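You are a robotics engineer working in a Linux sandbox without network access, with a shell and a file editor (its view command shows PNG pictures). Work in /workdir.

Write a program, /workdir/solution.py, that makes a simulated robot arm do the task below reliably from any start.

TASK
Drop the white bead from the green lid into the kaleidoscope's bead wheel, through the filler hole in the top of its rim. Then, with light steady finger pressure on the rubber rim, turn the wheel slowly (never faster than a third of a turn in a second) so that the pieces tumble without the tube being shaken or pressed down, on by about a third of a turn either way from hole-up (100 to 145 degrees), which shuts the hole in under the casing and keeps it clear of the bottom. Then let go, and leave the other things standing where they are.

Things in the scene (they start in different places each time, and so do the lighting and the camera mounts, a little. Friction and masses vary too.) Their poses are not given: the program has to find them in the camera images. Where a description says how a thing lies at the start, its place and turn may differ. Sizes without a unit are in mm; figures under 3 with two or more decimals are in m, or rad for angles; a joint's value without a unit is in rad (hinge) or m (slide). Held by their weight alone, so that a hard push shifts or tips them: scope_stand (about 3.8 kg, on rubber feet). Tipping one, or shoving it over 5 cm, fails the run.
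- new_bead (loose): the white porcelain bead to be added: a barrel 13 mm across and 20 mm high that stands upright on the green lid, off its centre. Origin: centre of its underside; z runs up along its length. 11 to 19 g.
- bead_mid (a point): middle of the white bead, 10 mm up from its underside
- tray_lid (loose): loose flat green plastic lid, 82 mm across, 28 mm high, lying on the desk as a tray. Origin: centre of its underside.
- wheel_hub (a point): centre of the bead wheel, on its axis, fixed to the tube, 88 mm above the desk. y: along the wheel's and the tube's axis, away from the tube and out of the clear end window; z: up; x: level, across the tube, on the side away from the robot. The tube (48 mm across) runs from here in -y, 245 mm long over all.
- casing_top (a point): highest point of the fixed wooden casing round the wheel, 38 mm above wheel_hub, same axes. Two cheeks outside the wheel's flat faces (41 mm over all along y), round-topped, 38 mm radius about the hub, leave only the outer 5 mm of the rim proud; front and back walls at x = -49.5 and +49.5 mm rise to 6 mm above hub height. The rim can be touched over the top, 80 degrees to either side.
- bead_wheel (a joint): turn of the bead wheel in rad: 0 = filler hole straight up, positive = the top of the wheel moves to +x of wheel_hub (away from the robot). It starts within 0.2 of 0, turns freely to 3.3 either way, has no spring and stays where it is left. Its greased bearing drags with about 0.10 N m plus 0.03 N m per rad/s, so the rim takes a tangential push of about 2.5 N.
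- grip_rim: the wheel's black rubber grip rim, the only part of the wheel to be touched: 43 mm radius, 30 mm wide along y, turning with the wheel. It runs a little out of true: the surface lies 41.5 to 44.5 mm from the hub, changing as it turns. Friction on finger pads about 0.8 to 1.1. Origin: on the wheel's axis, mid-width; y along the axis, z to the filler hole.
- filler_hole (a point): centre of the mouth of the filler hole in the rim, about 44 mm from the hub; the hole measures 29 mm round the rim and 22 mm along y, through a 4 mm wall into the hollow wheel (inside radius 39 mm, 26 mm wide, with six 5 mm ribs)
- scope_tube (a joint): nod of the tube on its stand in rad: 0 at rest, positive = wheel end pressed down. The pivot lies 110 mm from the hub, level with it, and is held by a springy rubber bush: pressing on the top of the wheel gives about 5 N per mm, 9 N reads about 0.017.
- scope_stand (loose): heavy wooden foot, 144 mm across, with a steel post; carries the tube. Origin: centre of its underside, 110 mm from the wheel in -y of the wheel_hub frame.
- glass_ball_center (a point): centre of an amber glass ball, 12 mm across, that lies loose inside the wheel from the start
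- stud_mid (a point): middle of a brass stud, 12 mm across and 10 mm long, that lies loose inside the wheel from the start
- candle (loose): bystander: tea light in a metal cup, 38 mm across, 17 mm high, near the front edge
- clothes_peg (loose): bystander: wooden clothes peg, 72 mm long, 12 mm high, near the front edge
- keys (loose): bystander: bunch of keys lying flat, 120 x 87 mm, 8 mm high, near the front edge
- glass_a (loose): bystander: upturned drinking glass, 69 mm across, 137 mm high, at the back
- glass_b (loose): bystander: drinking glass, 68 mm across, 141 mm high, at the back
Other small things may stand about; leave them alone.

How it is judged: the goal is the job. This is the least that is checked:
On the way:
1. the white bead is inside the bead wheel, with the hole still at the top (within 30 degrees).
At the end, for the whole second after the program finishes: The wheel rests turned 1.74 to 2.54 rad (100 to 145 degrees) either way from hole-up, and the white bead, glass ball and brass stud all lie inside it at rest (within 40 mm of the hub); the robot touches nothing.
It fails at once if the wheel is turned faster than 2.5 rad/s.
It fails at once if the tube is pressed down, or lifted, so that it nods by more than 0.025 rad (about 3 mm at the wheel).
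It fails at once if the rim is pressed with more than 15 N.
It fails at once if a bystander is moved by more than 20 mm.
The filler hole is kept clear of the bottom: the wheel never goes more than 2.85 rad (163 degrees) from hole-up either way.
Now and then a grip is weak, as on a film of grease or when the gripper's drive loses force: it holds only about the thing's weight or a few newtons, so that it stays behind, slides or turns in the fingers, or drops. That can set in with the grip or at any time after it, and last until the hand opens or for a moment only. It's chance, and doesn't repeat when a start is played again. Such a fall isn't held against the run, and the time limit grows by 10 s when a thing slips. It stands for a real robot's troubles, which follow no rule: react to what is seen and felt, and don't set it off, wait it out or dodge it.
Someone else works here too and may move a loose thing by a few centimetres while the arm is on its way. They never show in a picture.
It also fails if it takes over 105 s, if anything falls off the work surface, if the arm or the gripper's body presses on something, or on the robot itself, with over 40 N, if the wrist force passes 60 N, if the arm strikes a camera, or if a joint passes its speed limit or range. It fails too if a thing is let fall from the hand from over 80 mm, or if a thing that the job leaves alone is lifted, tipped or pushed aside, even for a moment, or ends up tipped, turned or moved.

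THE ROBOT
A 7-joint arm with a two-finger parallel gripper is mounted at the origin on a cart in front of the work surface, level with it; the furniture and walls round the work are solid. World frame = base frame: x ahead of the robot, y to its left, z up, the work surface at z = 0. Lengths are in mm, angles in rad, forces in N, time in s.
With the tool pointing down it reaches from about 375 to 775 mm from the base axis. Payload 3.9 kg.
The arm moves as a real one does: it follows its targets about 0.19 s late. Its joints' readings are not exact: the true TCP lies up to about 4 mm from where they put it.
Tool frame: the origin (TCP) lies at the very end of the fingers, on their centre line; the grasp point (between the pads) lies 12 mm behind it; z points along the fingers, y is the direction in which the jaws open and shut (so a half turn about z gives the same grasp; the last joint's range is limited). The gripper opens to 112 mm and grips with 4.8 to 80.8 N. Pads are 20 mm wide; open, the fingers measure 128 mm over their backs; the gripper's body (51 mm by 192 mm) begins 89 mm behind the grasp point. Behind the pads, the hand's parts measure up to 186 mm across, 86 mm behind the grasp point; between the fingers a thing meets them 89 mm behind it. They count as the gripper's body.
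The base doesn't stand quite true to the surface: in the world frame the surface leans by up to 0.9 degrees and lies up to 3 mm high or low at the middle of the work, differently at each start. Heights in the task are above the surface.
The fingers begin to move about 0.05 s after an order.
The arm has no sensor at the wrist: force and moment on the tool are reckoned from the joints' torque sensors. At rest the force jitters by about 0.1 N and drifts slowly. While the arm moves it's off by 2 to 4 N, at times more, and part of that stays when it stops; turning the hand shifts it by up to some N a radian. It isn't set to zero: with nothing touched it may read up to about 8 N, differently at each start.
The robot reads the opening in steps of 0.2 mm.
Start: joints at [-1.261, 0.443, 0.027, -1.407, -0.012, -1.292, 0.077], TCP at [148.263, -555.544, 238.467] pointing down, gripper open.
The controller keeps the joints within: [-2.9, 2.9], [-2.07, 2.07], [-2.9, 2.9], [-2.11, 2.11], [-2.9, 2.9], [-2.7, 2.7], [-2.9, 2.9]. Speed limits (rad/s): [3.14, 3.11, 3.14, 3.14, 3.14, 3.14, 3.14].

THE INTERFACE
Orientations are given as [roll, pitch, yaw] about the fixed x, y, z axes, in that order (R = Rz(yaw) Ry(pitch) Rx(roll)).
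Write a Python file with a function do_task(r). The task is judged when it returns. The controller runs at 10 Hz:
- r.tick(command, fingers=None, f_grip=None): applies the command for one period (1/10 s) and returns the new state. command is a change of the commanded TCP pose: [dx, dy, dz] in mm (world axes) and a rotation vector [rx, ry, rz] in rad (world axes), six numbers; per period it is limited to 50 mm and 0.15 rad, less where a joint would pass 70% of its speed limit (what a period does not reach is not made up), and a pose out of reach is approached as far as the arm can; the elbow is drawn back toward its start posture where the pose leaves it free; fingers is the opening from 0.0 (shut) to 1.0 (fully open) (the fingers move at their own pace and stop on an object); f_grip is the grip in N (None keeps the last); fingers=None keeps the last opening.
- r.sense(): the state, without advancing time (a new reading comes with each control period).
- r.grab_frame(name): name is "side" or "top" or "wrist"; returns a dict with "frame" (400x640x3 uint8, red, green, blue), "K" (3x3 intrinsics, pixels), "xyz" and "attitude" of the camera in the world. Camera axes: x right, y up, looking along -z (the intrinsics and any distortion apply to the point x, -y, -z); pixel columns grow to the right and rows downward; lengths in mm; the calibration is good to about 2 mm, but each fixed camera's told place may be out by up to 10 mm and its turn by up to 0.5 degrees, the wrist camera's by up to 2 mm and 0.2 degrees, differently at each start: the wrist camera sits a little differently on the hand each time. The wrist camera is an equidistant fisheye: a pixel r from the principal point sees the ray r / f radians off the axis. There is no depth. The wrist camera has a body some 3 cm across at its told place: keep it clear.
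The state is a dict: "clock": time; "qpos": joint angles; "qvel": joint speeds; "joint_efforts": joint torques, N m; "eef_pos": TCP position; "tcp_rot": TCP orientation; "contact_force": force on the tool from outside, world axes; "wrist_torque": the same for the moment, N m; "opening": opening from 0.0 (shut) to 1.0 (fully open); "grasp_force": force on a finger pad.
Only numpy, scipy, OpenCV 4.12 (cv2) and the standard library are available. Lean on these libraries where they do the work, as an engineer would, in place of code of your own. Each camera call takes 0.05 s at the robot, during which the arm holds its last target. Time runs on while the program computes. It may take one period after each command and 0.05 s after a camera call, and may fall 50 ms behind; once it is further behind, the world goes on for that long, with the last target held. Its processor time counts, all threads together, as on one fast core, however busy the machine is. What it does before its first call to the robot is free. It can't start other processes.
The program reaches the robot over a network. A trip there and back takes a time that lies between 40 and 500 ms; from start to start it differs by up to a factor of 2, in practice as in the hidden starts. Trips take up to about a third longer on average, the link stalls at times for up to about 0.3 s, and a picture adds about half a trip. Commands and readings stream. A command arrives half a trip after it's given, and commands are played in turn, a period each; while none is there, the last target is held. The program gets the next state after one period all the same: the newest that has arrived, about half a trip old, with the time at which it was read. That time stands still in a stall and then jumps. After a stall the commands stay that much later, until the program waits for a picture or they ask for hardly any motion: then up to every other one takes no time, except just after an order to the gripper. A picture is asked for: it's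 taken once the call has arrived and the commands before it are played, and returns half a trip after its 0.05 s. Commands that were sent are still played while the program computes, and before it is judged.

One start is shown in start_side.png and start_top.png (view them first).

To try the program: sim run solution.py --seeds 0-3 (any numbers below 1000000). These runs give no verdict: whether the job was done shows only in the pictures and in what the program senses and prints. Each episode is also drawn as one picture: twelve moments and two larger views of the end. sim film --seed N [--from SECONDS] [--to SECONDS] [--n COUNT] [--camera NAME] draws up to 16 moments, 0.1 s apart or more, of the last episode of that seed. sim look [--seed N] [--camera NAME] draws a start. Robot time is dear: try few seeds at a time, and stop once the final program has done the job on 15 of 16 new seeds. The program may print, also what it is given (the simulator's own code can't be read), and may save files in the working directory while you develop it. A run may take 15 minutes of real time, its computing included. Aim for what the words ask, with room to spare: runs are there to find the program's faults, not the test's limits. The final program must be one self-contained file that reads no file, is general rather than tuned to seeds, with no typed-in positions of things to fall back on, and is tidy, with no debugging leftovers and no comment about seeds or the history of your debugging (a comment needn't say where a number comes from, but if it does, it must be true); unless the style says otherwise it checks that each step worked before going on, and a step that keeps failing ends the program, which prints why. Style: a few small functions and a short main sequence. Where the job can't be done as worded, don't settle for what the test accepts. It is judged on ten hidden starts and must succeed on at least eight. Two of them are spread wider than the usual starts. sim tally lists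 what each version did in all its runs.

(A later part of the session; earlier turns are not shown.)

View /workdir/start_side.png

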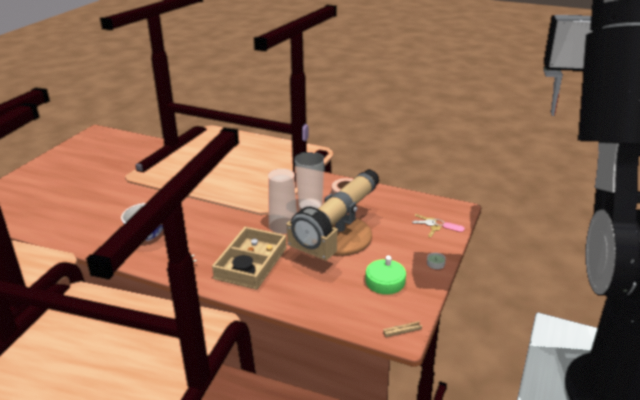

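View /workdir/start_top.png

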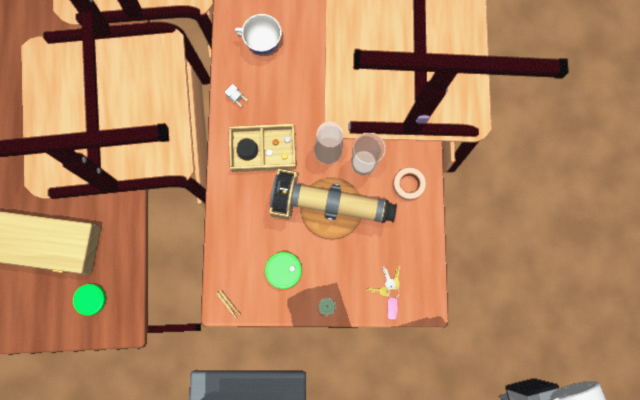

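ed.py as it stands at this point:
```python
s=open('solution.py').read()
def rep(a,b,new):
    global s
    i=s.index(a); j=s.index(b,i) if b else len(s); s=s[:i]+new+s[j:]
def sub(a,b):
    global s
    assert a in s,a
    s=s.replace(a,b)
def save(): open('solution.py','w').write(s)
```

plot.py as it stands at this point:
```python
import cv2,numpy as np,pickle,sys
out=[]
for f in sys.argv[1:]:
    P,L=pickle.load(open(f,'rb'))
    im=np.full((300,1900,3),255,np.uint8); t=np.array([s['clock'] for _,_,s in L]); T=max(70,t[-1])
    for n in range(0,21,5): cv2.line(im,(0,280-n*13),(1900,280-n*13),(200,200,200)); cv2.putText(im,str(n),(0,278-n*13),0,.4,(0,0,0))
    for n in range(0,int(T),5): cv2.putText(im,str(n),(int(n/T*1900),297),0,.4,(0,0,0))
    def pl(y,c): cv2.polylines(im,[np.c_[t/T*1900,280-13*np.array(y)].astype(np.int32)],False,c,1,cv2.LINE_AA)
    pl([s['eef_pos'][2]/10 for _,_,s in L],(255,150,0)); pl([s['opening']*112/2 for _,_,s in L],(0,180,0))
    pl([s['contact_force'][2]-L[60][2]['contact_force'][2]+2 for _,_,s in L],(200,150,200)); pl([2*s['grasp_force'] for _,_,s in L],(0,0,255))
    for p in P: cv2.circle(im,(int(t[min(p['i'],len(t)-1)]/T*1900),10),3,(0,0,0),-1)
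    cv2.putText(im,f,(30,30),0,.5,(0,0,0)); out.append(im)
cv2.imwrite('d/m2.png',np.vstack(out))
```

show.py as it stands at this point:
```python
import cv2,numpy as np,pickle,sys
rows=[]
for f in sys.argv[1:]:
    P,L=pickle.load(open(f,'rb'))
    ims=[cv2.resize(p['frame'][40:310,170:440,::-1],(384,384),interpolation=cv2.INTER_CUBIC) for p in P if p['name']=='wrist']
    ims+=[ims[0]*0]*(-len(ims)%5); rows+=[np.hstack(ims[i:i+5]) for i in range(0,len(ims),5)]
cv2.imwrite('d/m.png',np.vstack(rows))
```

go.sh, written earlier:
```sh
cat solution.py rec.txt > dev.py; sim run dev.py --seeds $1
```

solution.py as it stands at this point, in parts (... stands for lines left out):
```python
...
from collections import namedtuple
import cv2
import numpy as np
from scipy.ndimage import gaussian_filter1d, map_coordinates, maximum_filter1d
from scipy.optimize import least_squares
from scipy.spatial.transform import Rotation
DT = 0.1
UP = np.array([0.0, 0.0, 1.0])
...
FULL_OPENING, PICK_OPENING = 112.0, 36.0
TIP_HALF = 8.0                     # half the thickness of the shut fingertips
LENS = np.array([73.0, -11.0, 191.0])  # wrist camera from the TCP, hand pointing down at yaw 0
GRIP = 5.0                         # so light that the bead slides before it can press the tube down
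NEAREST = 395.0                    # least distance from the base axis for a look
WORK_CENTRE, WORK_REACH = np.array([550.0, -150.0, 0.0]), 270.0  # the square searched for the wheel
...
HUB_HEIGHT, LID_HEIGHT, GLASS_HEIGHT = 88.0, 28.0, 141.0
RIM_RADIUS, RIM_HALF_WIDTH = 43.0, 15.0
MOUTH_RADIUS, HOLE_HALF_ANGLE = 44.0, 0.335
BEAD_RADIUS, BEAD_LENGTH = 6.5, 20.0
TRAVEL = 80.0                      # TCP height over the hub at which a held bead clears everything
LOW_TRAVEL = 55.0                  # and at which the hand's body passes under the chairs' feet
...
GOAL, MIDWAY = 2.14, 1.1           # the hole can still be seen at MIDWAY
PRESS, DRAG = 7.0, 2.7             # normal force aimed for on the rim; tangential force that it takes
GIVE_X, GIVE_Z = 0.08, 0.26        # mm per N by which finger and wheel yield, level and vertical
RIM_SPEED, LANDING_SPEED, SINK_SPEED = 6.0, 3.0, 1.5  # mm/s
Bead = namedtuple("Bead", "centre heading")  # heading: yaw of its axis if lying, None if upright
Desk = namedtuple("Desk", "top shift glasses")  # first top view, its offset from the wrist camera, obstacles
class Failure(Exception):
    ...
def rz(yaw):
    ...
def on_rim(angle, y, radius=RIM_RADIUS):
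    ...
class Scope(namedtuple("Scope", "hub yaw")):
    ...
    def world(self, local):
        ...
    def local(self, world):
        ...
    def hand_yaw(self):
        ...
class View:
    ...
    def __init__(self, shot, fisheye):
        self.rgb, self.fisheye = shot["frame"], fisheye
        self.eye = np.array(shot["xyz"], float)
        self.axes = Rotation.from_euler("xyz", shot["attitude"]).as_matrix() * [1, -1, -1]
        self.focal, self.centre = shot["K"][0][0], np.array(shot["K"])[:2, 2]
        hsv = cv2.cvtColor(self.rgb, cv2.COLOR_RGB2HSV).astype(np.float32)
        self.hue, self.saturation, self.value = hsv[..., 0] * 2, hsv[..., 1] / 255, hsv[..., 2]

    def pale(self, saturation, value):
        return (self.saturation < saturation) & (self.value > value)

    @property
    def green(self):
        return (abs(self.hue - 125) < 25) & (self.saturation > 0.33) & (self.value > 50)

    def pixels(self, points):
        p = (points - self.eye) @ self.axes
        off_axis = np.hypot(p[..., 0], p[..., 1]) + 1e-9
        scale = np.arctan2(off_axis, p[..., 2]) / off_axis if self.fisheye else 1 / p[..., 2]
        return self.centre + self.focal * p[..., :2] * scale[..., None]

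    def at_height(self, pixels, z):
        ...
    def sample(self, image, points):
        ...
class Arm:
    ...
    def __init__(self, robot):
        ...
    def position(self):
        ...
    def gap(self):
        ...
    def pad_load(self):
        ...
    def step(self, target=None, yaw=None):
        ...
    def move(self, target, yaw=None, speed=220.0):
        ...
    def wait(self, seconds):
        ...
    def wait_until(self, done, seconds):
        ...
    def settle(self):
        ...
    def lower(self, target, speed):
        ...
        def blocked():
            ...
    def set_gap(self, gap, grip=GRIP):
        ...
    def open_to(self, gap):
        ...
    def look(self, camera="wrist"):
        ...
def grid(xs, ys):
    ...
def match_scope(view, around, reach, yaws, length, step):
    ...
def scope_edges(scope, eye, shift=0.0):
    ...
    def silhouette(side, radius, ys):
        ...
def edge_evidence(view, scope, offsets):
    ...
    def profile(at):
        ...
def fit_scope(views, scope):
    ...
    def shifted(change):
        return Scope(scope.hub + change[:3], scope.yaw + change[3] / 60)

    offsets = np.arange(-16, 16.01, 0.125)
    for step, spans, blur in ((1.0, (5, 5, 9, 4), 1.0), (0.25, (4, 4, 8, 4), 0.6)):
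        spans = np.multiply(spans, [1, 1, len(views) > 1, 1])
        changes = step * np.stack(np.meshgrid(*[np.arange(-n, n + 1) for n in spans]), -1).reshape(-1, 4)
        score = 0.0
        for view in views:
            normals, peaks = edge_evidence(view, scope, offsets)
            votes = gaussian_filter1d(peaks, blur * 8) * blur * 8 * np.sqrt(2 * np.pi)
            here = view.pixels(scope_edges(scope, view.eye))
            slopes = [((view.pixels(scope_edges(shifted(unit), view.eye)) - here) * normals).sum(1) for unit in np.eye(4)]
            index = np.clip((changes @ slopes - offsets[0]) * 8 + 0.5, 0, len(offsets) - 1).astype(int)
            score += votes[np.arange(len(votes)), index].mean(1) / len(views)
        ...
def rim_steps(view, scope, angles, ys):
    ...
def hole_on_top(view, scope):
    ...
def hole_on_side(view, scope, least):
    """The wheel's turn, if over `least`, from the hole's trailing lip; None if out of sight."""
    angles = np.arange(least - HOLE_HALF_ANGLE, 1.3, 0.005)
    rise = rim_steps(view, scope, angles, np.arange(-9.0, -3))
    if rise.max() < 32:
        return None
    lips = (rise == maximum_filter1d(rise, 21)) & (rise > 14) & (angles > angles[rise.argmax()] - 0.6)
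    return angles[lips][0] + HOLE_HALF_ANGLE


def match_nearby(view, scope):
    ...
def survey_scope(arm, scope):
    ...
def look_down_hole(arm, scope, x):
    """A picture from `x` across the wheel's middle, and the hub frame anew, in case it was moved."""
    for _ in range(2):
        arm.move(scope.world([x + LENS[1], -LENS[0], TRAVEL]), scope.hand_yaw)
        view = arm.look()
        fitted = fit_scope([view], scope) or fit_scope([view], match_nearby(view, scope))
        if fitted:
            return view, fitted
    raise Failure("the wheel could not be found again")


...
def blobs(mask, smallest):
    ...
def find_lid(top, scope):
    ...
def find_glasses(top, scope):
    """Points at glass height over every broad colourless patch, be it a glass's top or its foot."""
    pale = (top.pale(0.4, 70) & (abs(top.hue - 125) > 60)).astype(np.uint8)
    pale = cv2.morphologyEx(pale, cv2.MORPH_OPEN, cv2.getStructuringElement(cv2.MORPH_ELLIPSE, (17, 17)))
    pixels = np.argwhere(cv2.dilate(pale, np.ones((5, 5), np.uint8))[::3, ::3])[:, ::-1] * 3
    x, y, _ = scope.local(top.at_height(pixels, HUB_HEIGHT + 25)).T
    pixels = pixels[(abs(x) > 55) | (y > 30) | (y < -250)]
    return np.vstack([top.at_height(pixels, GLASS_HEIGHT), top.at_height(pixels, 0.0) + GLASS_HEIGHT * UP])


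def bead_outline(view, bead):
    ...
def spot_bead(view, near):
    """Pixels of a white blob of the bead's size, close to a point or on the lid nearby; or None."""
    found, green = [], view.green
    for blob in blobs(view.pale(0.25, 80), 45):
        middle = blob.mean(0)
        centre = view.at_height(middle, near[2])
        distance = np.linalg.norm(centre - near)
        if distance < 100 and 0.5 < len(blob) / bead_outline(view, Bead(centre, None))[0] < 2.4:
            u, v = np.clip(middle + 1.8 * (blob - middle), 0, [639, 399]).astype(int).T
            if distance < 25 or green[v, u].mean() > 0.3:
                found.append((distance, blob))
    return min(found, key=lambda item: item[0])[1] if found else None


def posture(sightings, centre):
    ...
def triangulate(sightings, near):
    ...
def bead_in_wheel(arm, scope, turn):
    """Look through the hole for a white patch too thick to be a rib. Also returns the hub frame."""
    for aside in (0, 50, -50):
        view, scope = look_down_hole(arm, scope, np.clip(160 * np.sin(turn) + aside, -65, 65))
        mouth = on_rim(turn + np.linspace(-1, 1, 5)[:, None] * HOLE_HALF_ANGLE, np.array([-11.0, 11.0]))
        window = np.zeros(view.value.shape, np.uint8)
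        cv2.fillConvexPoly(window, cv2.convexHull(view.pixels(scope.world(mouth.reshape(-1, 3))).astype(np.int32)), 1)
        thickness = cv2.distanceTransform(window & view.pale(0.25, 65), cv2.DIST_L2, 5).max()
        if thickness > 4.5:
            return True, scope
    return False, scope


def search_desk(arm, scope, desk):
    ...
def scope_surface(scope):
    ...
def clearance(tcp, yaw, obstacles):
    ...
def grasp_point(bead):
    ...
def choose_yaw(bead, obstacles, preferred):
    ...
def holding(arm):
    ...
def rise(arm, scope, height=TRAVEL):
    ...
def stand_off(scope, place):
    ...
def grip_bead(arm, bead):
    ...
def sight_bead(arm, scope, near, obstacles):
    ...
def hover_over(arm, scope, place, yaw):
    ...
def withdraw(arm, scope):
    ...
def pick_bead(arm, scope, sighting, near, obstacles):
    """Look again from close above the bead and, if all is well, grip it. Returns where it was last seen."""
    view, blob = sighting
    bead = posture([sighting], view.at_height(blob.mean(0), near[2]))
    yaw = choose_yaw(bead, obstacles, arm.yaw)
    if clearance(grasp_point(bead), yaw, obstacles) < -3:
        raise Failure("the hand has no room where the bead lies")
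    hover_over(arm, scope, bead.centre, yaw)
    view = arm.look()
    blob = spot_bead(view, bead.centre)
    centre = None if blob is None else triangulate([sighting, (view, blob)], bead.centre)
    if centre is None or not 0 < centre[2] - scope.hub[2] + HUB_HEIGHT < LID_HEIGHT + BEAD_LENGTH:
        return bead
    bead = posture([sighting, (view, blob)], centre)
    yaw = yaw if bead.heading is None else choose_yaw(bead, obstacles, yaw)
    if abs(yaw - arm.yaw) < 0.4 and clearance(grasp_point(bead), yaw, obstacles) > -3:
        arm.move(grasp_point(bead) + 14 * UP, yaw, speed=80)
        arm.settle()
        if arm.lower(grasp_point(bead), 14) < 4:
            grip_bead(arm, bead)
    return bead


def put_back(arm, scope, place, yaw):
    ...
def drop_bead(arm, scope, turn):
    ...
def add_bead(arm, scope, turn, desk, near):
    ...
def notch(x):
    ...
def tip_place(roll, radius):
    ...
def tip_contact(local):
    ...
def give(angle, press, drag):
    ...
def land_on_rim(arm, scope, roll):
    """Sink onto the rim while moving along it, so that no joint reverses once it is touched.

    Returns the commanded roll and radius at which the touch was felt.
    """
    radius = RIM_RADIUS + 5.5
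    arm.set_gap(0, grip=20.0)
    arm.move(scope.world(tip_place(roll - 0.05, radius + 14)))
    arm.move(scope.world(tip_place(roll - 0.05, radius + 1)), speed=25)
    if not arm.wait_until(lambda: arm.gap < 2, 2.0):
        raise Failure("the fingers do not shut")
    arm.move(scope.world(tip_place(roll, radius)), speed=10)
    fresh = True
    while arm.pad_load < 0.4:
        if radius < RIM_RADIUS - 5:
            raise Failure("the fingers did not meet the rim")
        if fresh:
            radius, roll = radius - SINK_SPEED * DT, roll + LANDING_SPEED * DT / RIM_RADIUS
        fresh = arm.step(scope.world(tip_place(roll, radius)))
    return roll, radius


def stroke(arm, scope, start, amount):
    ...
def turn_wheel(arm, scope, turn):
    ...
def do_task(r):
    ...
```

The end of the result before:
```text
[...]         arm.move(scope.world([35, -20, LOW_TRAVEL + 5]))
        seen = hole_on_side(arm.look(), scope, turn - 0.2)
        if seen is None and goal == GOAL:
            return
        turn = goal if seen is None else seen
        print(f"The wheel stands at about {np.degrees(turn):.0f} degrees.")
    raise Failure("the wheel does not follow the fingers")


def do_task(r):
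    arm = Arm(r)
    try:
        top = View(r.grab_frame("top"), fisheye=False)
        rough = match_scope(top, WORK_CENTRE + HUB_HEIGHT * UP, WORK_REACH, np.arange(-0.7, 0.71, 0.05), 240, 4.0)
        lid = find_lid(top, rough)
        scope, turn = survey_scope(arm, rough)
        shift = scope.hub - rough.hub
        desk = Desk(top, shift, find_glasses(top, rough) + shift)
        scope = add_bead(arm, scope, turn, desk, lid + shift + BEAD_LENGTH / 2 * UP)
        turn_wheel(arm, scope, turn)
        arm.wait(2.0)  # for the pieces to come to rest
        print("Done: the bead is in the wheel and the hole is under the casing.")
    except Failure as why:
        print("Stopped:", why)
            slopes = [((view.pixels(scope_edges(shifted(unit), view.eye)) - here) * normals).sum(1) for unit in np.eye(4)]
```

```bash
cd /workdir; python3 - <<'E'
from ed import *
sub('''        fitted = fit_scope([view], scope) or fit_scope([view], match_nearby(view, scope))
''','''        matched = match_nearby(view, scope)
        fitted = fit_scope([view], matched if np.linalg.norm(matched.hub - scope.hub) > 5 else scope)
''')
sub('''            slopes = [((view.pixels(scope_edges(shifted(unit), view.eye)) - here) * normals).sum(1) for unit in np.eye(4)]
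''','''            slopes = [((view.pixels(scope_edges(shifted(unit), view.eye)) - here) * normals).sum(1)
                      for unit in np.eye(4)]
''')
sub("Returns where it was last seen.","Returns it as last seen.")
sub("so that no joint reverses once it is touched.","so that the elbow need not reverse once it is touched.")
save()
E
sim run solution.py --seeds 1001-1008
```

```text
seed 1001: ran (66.82 s, 1.0 s of it while the program computed)
  peaks (forces smoothed over 0.04 s; joint_speed as a share of its limit): {'wrist_N': 7.34, 'joint_speed': 0.27}
  printed:
    The wheel stands at about 49 degrees.
    Done: the bead is in the wheel and the hole is under the casing.
seed 1002: ran (66.69 s, 1.27 s of it while the program computed)
  peaks (forces smoothed over 0.04 s; joint_speed as a share of its limit): {'wrist_N': 6.99, 'joint_speed': 0.26}
  printed:
    The wheel stands at about 64 degrees.
    Done: the bead is in the wheel and the hole is under the casing.
seed 1003: ran (62.39 s, 1.12 s of it while the program computed)
  peaks (forces smoothed over 0.04 s; joint_speed as a share of its limit): {'wrist_N': 7.59, 'joint_speed': 0.27}
  printed:
    The wheel stands at about 67 degrees.
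    Done: the bead is in the wheel and the hole is under the casing.
seed 1004: ran (66.85 s, 1.43 s of it while the program computed)
  peaks (forces smoothed over 0.04 s; joint_speed as a share of its limit): {'wrist_N': 6.74, 'joint_speed': 0.37}
  printed:
    The wheel stands at about 63 degrees.
    Done: the bead is in the wheel and the hole is under the casing.
seed 1005: ran (65.64 s, 0.28 s of it while the program computed)
  peaks (forces smoothed over 0.04 s; joint_speed as a share of its limit): {'wrist_N': 7.41, 'joint_speed': 0.26}
  printed:
    The wheel stands at about 64 degrees.
    Done: the bead is in the wheel and the hole is under the casing.
seed 1006: ran (61.15 s, 0.26 s of it while the program computed)
  peaks (forces smoothed over 0.04 s; joint_speed as a share of its limit): {'wrist_N': 7.98, 'joint_speed': 0.26}
  printed:
    The wheel stands at about 65 degrees.
    Done: the bead is in the wheel and the hole is under the casing.
seed 1007: ran (62.5 s, 0.33 s of it while the program computed)
  peaks (forces smoothed over 0.04 s; joint_speed as a share of its limit): {'wrist_N': 7.9, 'joint_speed': 0.28}
  printed:
    The wheel stands at about 66 degrees.
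    Done: the bead is in the wheel and the hole is under the casing.
seed 1008: ran (66.79 s, 0.4 s of it while the program computed)
  peaks (forces smoothed over 0.04 s; joint_speed as a share of its limit): {'wrist_N': 8.11, 'joint_speed': 0.27}
  printed:
    The wheel stands at about 63 degrees.
    Done: the bead is in the wheel and the hole is under the casing.
seed 1001 drawn, picture: /workdir/pics/film_34_1001.png
seed 1002 drawn, picture: /workdir/pics/film_34_1002.png
seed 1003 drawn, picture: /workdir/pics/film_34_1003.png
seed 1004 drawn, picture: /workdir/pics/film_34_1004.png
seed 1005 drawn, picture: /workdir/pics/film_34_1005.png
seed 1006 drawn, picture: /workdir/pics/film_34_1006.png
seed 1007 drawn, picture: /workdir/pics/film_34_1007.png
seed 1008 drawn, picture: /workdir/pics/film_34_1008.png
8 run
```

```bash
cd /workdir; mv d/r_* d/old; sh go.sh 1001; python3 plot.py d/r_*; python3 show.py d/r_*; python3 -c "
import cv2,pickle,numpy as np,glob
P=pickle.load(open(glob.glob('d/r_*')[0],'rb'))[0]
o=[cv2.resize(P[i]['frame'][v:v+120,u:u+160,::-1],None,fx=4,fy=4,interpolation=2) for i,u,v in((2,225,170),(-2,215,125),(-1,215,125))]
cv2.imwrite('d/m.png',np.vstack([cv2.imread('d/m.png'),(255*(np.hstack(o)/255)**.7).astype('uint8'),cv2.copyMakeBorder(cv2.imread('d/m2.png'),0,0,0,20,0)]))"
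```

View /workdir/d/m.png

```text
seed 1001: ran (62.68 s, 0.21 s of it while the program computed)
  peaks (forces smoothed over 0.04 s; joint_speed as a share of its limit): {'wrist_N': 6.99, 'joint_speed': 0.27}
  printed:
    d/r_221994430.pkl
    The wheel stands at about 67 degrees.
    Done: the bead is in the wheel and the hole is under the casing.
seed 1001 drawn, picture: /workdir/pics/film_35_1001.png
1 run
```

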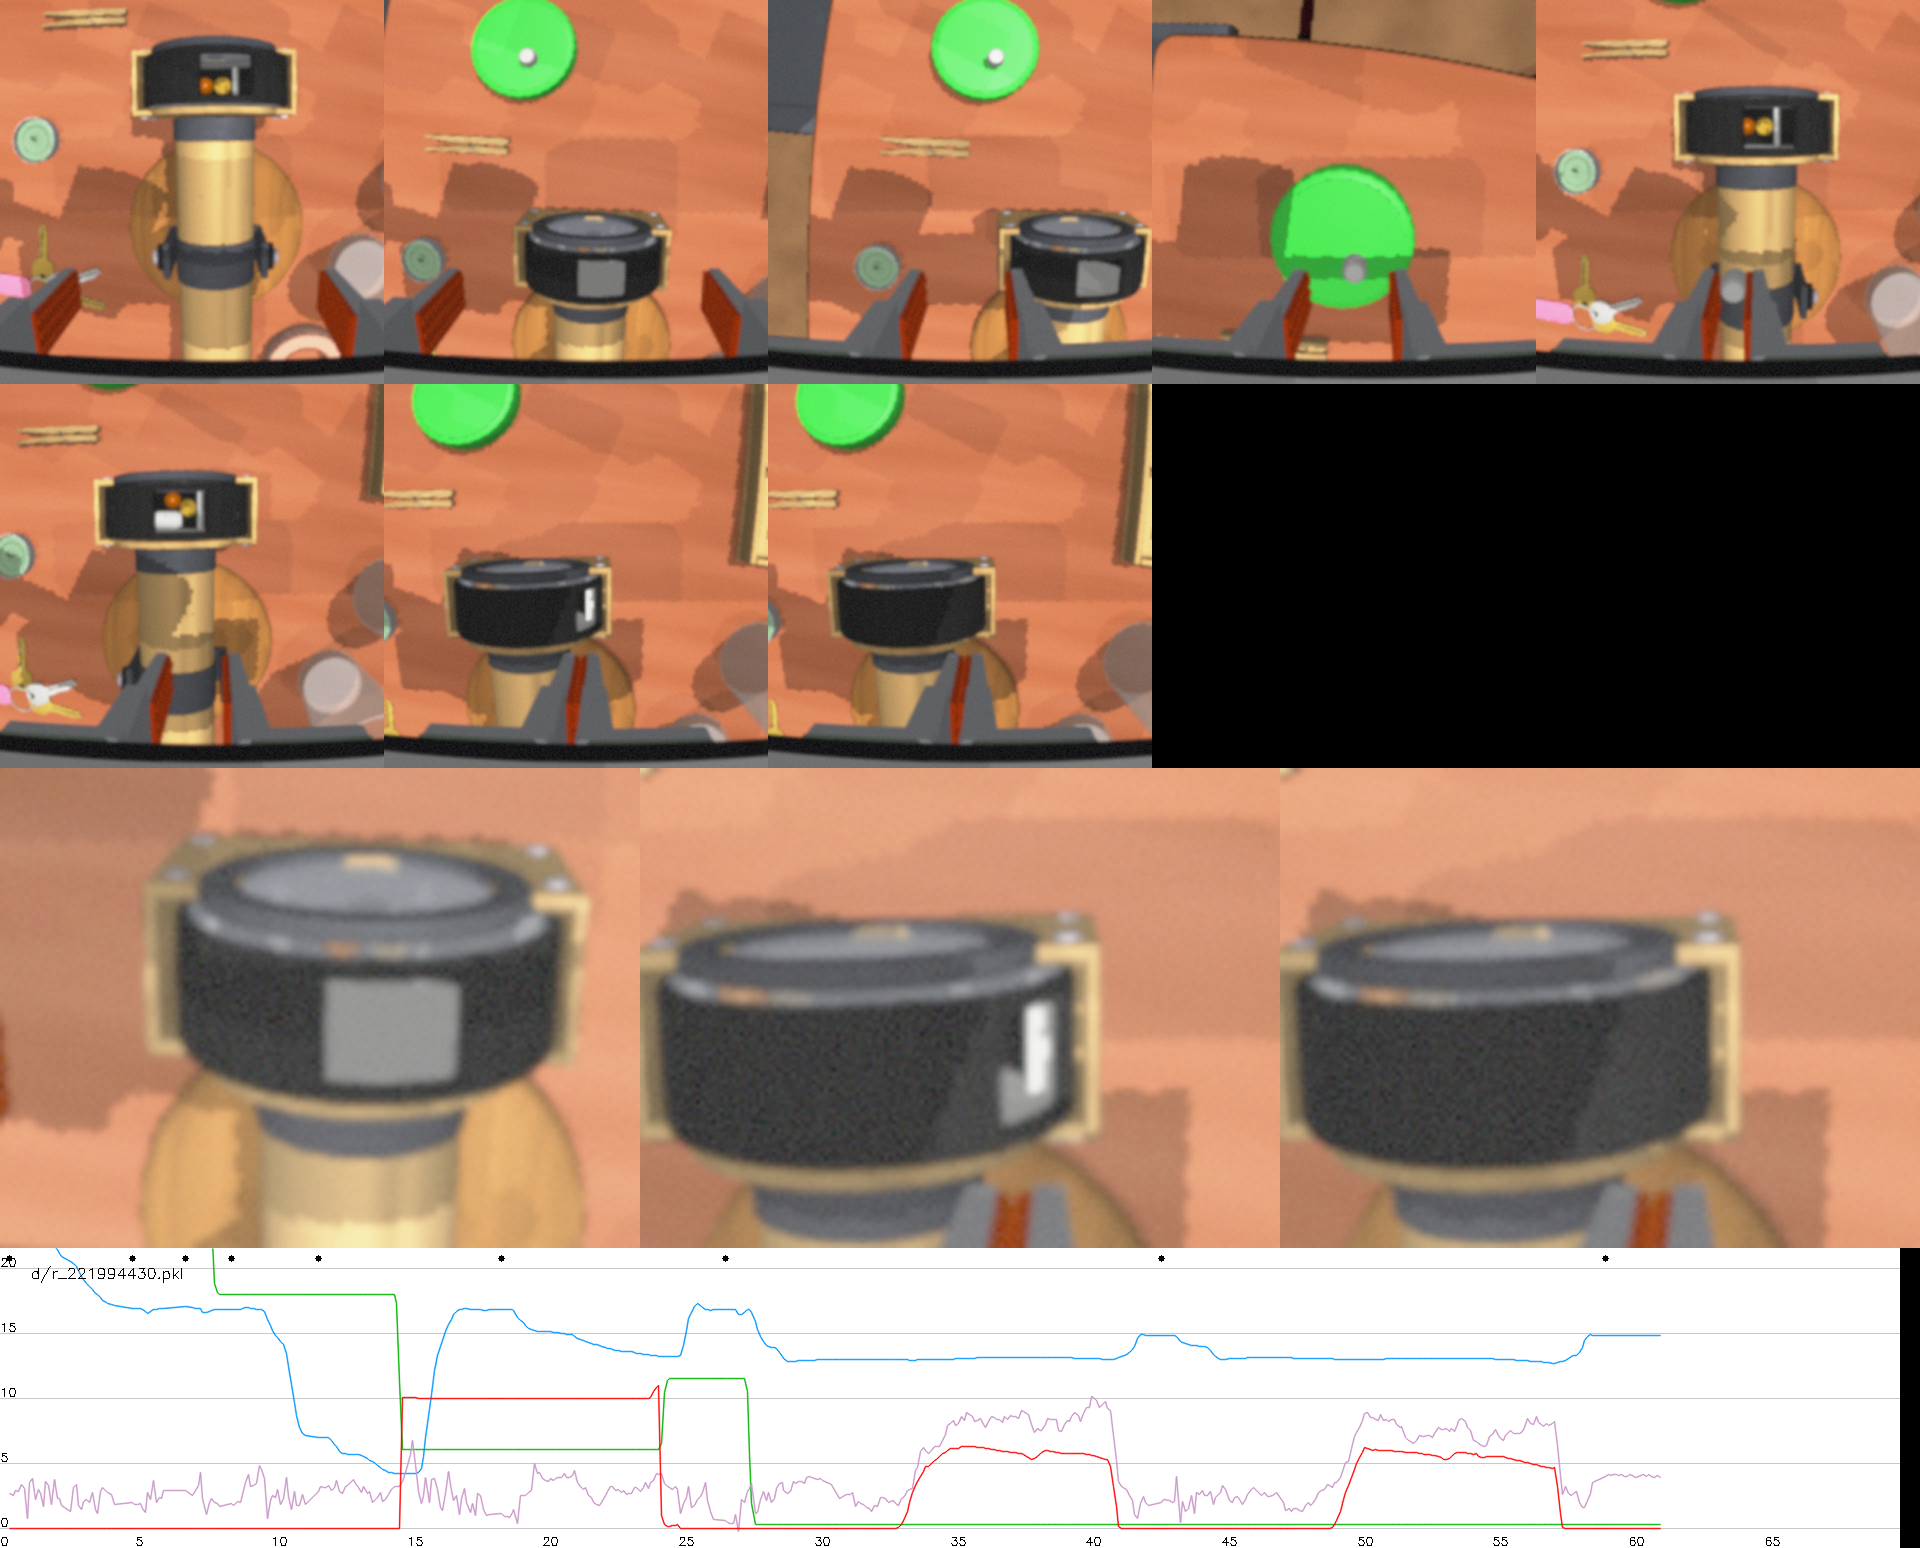

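```bash
cd /workdir; cat > t13.py <<'E'
from solution import *
import pickle,glob
for f in sorted(glob.glob('d/r_*')+glob.glob('d/old/r_22*')):
    P,L=pickle.load(open(f,'rb'));V=[View(p,p['name']=='wrist') for p in P]
    r=match_scope(V[0], np.array([550.0, -150.0, HUB_HEIGHT]), 270, np.arange(-0.7, 0.71, 0.05), 240, 4.0)
    s=fit_scope(V[1:3],match_nearby(V[1],r))
    if abs(s.local(V[-1].eye)[1]-53)>6: continue
    a=np.arange(-.5,1.3,.005);o=[]
    for v in V[-2:]:
        x=rim_steps(v,s,a,np.arange(-9.,-3));k=(x==maximum_filter1d(x,21))&(x>8);o.append([(round(float(p),2),int(q)) for p,q in zip(a[k],x[k])])
    print(f[-10:-4],o,round(hole_on_side(V[-2],s,-.3),2),hole_on_side(V[-1],s,.9))
E
python3 - <<'E'
from ed import *
rep("    if rise.max() < 32:","    return angles[lips]",'''    if rise.max() < 42:
        return None
    # The lip is the first strong step: a rib beyond it may be stronger, sheen on the rubber is far weaker.
    lips = (rise == maximum_filter1d(rise, 21)) & (rise > 28) & (angles > angles[rise.argmax()] - 0.35)
''')
save()
E
python3 t13.py
```

```text
089761 [[(0.78, 88), (1.03, 35)], []] 1.12 None
089960 [[(-0.06, 9), (0.84, 39), (0.99, 69)], [(-0.07, 8)]] 1.17 None
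090325 [[(0.76, 76), (1.02, 9)], []] 1.09 None
167740 [[(0.77, 71), (1.01, 38)], []] 1.1 None
246347 [[(0.74, 91), (1.03, 19)], []] 1.08 None
583323 [[(0.77, 73), (1.03, 17)], []] 1.11 None
583371 [[(0.79, 67), (1.0, 32)], []] 1.12 None
823198 [[(0.78, 82)], []] 1.11 None
074357 [[(0.82, 63), (1.02, 13)], []] 1.15 None
075687 [[(0.81, 52), (1.04, 24)], []] 1.15 None
994430 [[(0.54, 11), (0.84, 79), (1.02, 50)], [(0.52, 12)]] 1.18 None
```

```bash
cd /workdir; sed -i 's/rise.max() < 42/rise.max() < 35/; s/(rise > 28)/(rise > 26)/' solution.py; sim run solution.py --seeds 2001-2008 | grep -v drawn
```

```text
seed 2001: ran (66.45 s, 0.53 s of it while the program computed)
  peaks (forces smoothed over 0.04 s; joint_speed as a share of its limit): {'wrist_N': 7.39, 'joint_speed': 0.25}
  printed:
    The wheel stands at about 63 degrees.
    Done: the bead is in the wheel and the hole is under the casing.
seed 2002: ran (63.48 s, 0.3 s of it while the program computed)
  peaks (forces smoothed over 0.04 s; joint_speed as a share of its limit): {'wrist_N': 7.07, 'joint_speed': 0.23}
  printed:
    The wheel stands at about 64 degrees.
    Done: the bead is in the wheel and the hole is under the casing.
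seed 2003: ran (62.79 s, 0.57 s of it while the program computed)
  peaks (forces smoothed over 0.04 s; joint_speed as a share of its limit): {'wrist_N': 7.89, 'joint_speed': 0.26}
  printed:
    The wheel stands at about 70 degrees.
    Done: the bead is in the wheel and the hole is under the casing.
seed 2004: ran (61.88 s, 0.22 s of it while the program computed)
  peaks (forces smoothed over 0.04 s; joint_speed as a share of its limit): {'wrist_N': 8.2, 'joint_speed': 0.3}
  printed:
    The wheel stands at about 67 degrees.
    Done: the bead is in the wheel and the hole is under the casing.
seed 2005: ran (63.06 s, 0.76 s of it while the program computed)
  peaks (forces smoothed over 0.04 s; joint_speed as a share of its limit): {'wrist_N': 7.46, 'joint_speed': 0.27}
  printed:
    The wheel stands at about 67 degrees.
    Done: the bead is in the wheel and the hole is under the casing.
seed 2006: ran (1.73 s, 0.12 s of it while the program computed)
  peaks (forces smoothed over 0.04 s; joint_speed as a share of its limit): {'wrist_N': 0.02, 'joint_speed': 0.0}
  printed:
    Stopped: the green lid is not to be seen
seed 2007: ran (65.42 s, 0.3 s of it while the program computed)
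  peaks (forces smoothed over 0.04 s; joint_speed as a share of its limit): {'wrist_N': 7.41, 'joint_speed': 0.26}
  printed:
    The wheel stands at about 64 degrees.
    Done: the bead is in the wheel and the hole is under the casing.
seed 2008: ran (65.38 s, 0.3 s of it while the program computed)
  peaks (forces smoothed over 0.04 s; joint_speed as a share of its limit): {'wrist_N': 7.28, 'joint_speed': 0.26}
  printed:
    The wheel stands at about 65 degrees.
    Done: the bead is in the wheel and the hole is under the casing.
8 run
```

```bash
cd /workdir; sim look --seed 2006 --camera top; f=$(ls -t pics/look_* | head -1); cp $f d/l2006.png; python3 -c "
from solution import *
import pickle,glob
o=pickle.load(open(glob.glob('d/start*')[0],'rb'))
im=cv2.imread('d/l2006.png');t=View(dict(o['top'],frame=im[...,::-1].copy()),False)
print([(len(b),b.mean(0).round()) for b in blobs(t.green,20)])
g=(abs(t.hue-125)<25)&(t.saturation>.1)
for b in blobs(g,100): print(len(b),b.mean(0).round(),np.percentile(t.saturation[b[:,1],b[:,0]],[10,50,90]),np.median(t.rgb[b[:,1],b[:,0]],0))
for i in range(5,53):
    t=View(dict(o['top'],frame=cv2.imread('pics/look_%d.png'%i)[...,::-1].copy()),False);g=(abs(t.hue-125)<25)&(t.saturation>.1)
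    print([(len(b),round(float(np.median(t.saturation[b[:,1],b[:,0]])),2)) for b in blobs(g,100) if b[:,0].mean()>170],end='')
"
```

View /workdir/d/l2006.png

```text
picture: /workdir/pics/look_53.png
[(245, array([300., 288.])), (805, array([ 93., 317.]))]
992 [299. 288.] [0.23529412 0.24705882 0.52549022] [186. 244. 184.]
805 [ 93. 317.] [0.76627452 0.96078432 0.96078432] [ 10. 244. 109.]
171 [351. 309.] [0.20392157 0.21568628 0.21960784] [174. 209. 164.]
[(993, 0.55)][(959, 0.51), (158, 0.22)][(982, 0.38), (167, 0.2)][(1010, 0.39), (175, 0.19)][(972, 0.38)][(952, 0.36), (142, 0.2)][(1031, 0.44), (179, 0.21)][(954, 0.41)][(993, 0.37), (159, 0.2)][(970, 0.48)][(987, 0.55), (185, 0.2)][(947, 0.43), (168, 0.19)][(988, 0.42), (165, 0.21)][(1033, 0.53), (147, 0.21)][(996, 0.36)][(959, 0.45), (163, 0.2)][(952, 0.52)][(945, 0.5), (157, 0.22)][(918, 0.48)][(1003, 0.56), (130, 0.2)][(929, 0.45)][(961, 0.38)][(982, 0.6)][(951, 0.36), (150, 0.18)][(967, 0.51)][(955, 0.51)][(974, 0.52), (163, 0.22)][(1039, 0.48), (188, 0.18)][(957, 0.49), (122, 0.22)][(993, 0.53), (168, 0.2)][(977, 0.39), (175, 0.2)][(982, 0.47), (189, 0.18)][(985, 0.51), (186, 0.16)][(946, 0.44)][(961, 0.46)][(969, 0.45)][(977, 0.42), (177, 0.21)][(1013, 0.45), (133, 0.21)][(962, 0.46), (164, 0.2)][(989, 0.36), (156, 0.2)][(972, 0.41), (132, 0.2)][(990, 0.36), (105, 0.19)][(979, 0.45)][(982, 0.54), (132, 0.22)][(977, 0.57), (167, 0.22)][(989, 0.45)][(1007, 0.44), (183, 0.19)][(943, 0.49)]
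```

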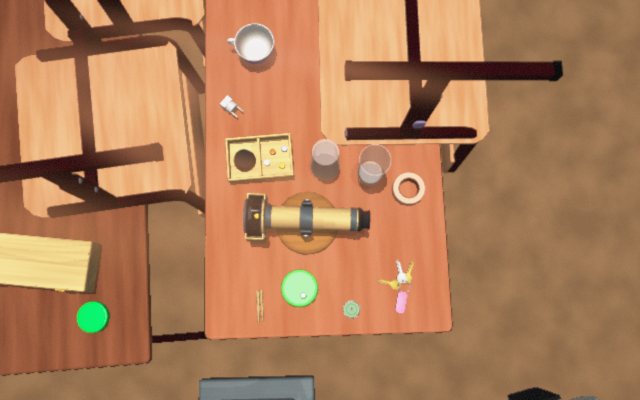

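```bash
cd /workdir; cat > t14.py <<'E'
from solution import *
import pickle,glob
for f in sorted(glob.glob('d/r_*')+glob.glob('d/old/r_22*')):
    P,L=pickle.load(open(f,'rb'));V=[View(p,p['name']=='wrist') for p in P]
    r=match_scope(V[0], np.array([550.0, -150.0, HUB_HEIGHT]), 270, np.arange(-0.7, 0.71, 0.05), 240, 4.0)
    n=find_lid(V[0],r)+10*UP;b=spot_bead(V[3],n);c=V[3].at_height(b.mean(0),n[2]);S=[(V[3],b),(V[4],spot_bead(V[4],c))];p=triangulate(S,c)
    print(p.round(1),len(b),posture(S[:1],c).heading,posture(S,p).heading)
E
python3 t14.py > d/a.txt
python3 - <<'E'
from ed import *
rep("        self.hue, self.saturation","    def pixels",'''        self.saturation, self.value = hsv[..., 1] / 255, hsv[..., 2]
        red, green, blue = self.rgb.transpose(2, 0, 1).astype(np.float32)
        self.green = green - np.maximum(red, blue) > 0.11 * green + 3  # holds for the lid even in glare

    def pale(self, saturation, value):
        return (self.saturation < saturation) & (self.value > value) & ~self.green

''')
sub("(top.pale(0.4, 70) & (abs(top.hue - 125) > 60)).astype","top.pale(0.4, 70).astype")
sub("found, green = [], view.green","found = []"); sub("or green[v, u]","or view.green[v, u]")
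sub("        thickness = cv2.distanceTransform(window & view.pale(0.25, 65), cv2.DIST_L2, 5).max()\n        if thickness > 4.5:","""        rubber = np.median(view.sample(view.value, scope.world(on_rim(np.linspace(-1, 1, 41), 0.0))))
        if cv2.distanceTransform(window & view.pale(0.25, rubber + 25), cv2.DIST_L2, 5).max() > 4.5:""")
save()
E
python3 t14.py > d/b.txt; paste d/a.txt d/b.txt
mkdir -p d/looks; for s in 2006 $(seq 300 420); do f=$(sim look --seed $s --camera top | cut -d' ' -f2); cp $f d/looks/$s.png; done
cat > t15.py <<'E'
from solution import *
import pickle,glob
o=pickle.load(open(glob.glob('d/start*')[0],'rb'))['top'];R=[]
for f in sorted(glob.glob('d/looks/*')):
    im=cv2.imread(f); top=View(dict(o,frame=im[...,::-1].copy()),False)
    try:
        r=match_scope(top,WORK_CENTRE+88*UP,270,np.arange(-0.7,0.71,0.05),240,4.0);l=find_lid(top,r)
    except Failure as e: print(f,e);continue
    ob=np.vstack([scope_surface(r),find_glasses(top,r)]);w=99
    for a in np.arange(0,6.2,.8):
        b=Bead(l+[20*np.cos(a),20*np.sin(a),10],None);w=min(w,clearance(grasp_point(b),choose_yaw(b,ob,r.hand_yaw),ob))
    u=top.pixels(l).astype(int);R.append((f[8:-4],*r.hub[:2],r.yaw,*l[:2],w,np.median(top.saturation[u[1]-8:u[1]+8,u[0]-8:u[0]+8]),r.hand_yaw-np.arctan2(r.hub[1]-90,r.hub[0])))
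A=np.array([r[1:] for r in R]);np.set_printoptions(precision=2,suppress=True);print(len(R),'hub x y yaw, lid x y, clearance, sat, j7');print(A.min(0),A.max(0))
for k in (5,6): print([(R[i][0],A[i,k].round(2)) for i in np.argsort(A[:,k])[:4]])
print([(R[i][0],A[i,:2].round(),A[i,3:5].round()) for i in range(len(R)) if (A[i,3]>590 and A[i,4]>-30) or A[i,0]>610])
E
python3 t15.py
```

```text
[582.6  21.9  38.9] 137 None None	[582.7  21.9  38.6] 118 None None
[ 420.9 -100.3   40.1] 112 None None	[ 420.9 -100.4   39.4] 102 None None
[425.2 -65.7  42.6] 118 None None	[425.2 -65.8  42.6] 118 None None
[588.9  -7.5  45.8] 125 None None	[588.9  -7.6  45.7] 117 None None
[499.4 -98.4  38.3] 117 None None	[499.3 -98.4  38.2] 109 None None
[ 449.5 -159.9   37.8] 124 None None	[ 449.5 -160.    38.1] 115 None None
[588.9  -7.5  46.1] 128 None None	[588.9  -7.7  45.8] 114 None None
[492.1 -60.8  41.8] 115 None None	[492.2 -60.8  41.2] 103 None None
[458.  -38.3  42. ] 109 None None	[458.  -38.4  42.1] 100 None None
[479.3   3.   37.5] 122 None None	[479.2   2.9  37.4] 106 None None
[514.9 -78.1  41.5] 125 None None	[514.9 -78.3  40.9] 116 None None
[ 414.9 -108.5   43. ] 114 None None	[ 415.  -108.4   42.8] 107 None None
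[466.3 -65.6  40.7] 117 None None	[466.3 -65.7  40.6] 99 None None
122 hub x y yaw, lid x y, clearance, sat, j7
[ 403.18 -286.     -0.2   424.79 -156.9    -4.      0.21    1.68] [620.82 -51.12   0.3  619.89  34.42  99.     0.62   2.48]
[('356', np.float64(-4.0)), ('344', np.float64(4.0)), ('333', np.float64(4.0)), ('358', np.float64(4.0))]
[('318', np.float64(0.21)), ('2006', np.float64(0.24)), ('414', np.float64(0.32)), ('403', np.float64(0.34))]
[('354', array([ 510., -190.]), array([606., -27.])), ('363', array([ 621., -136.]), array([517., -21.])), ('377', array([ 557., -163.]), array([595.,  10.])), ('404', array([ 614., -148.]), array([596., -39.]))]
```

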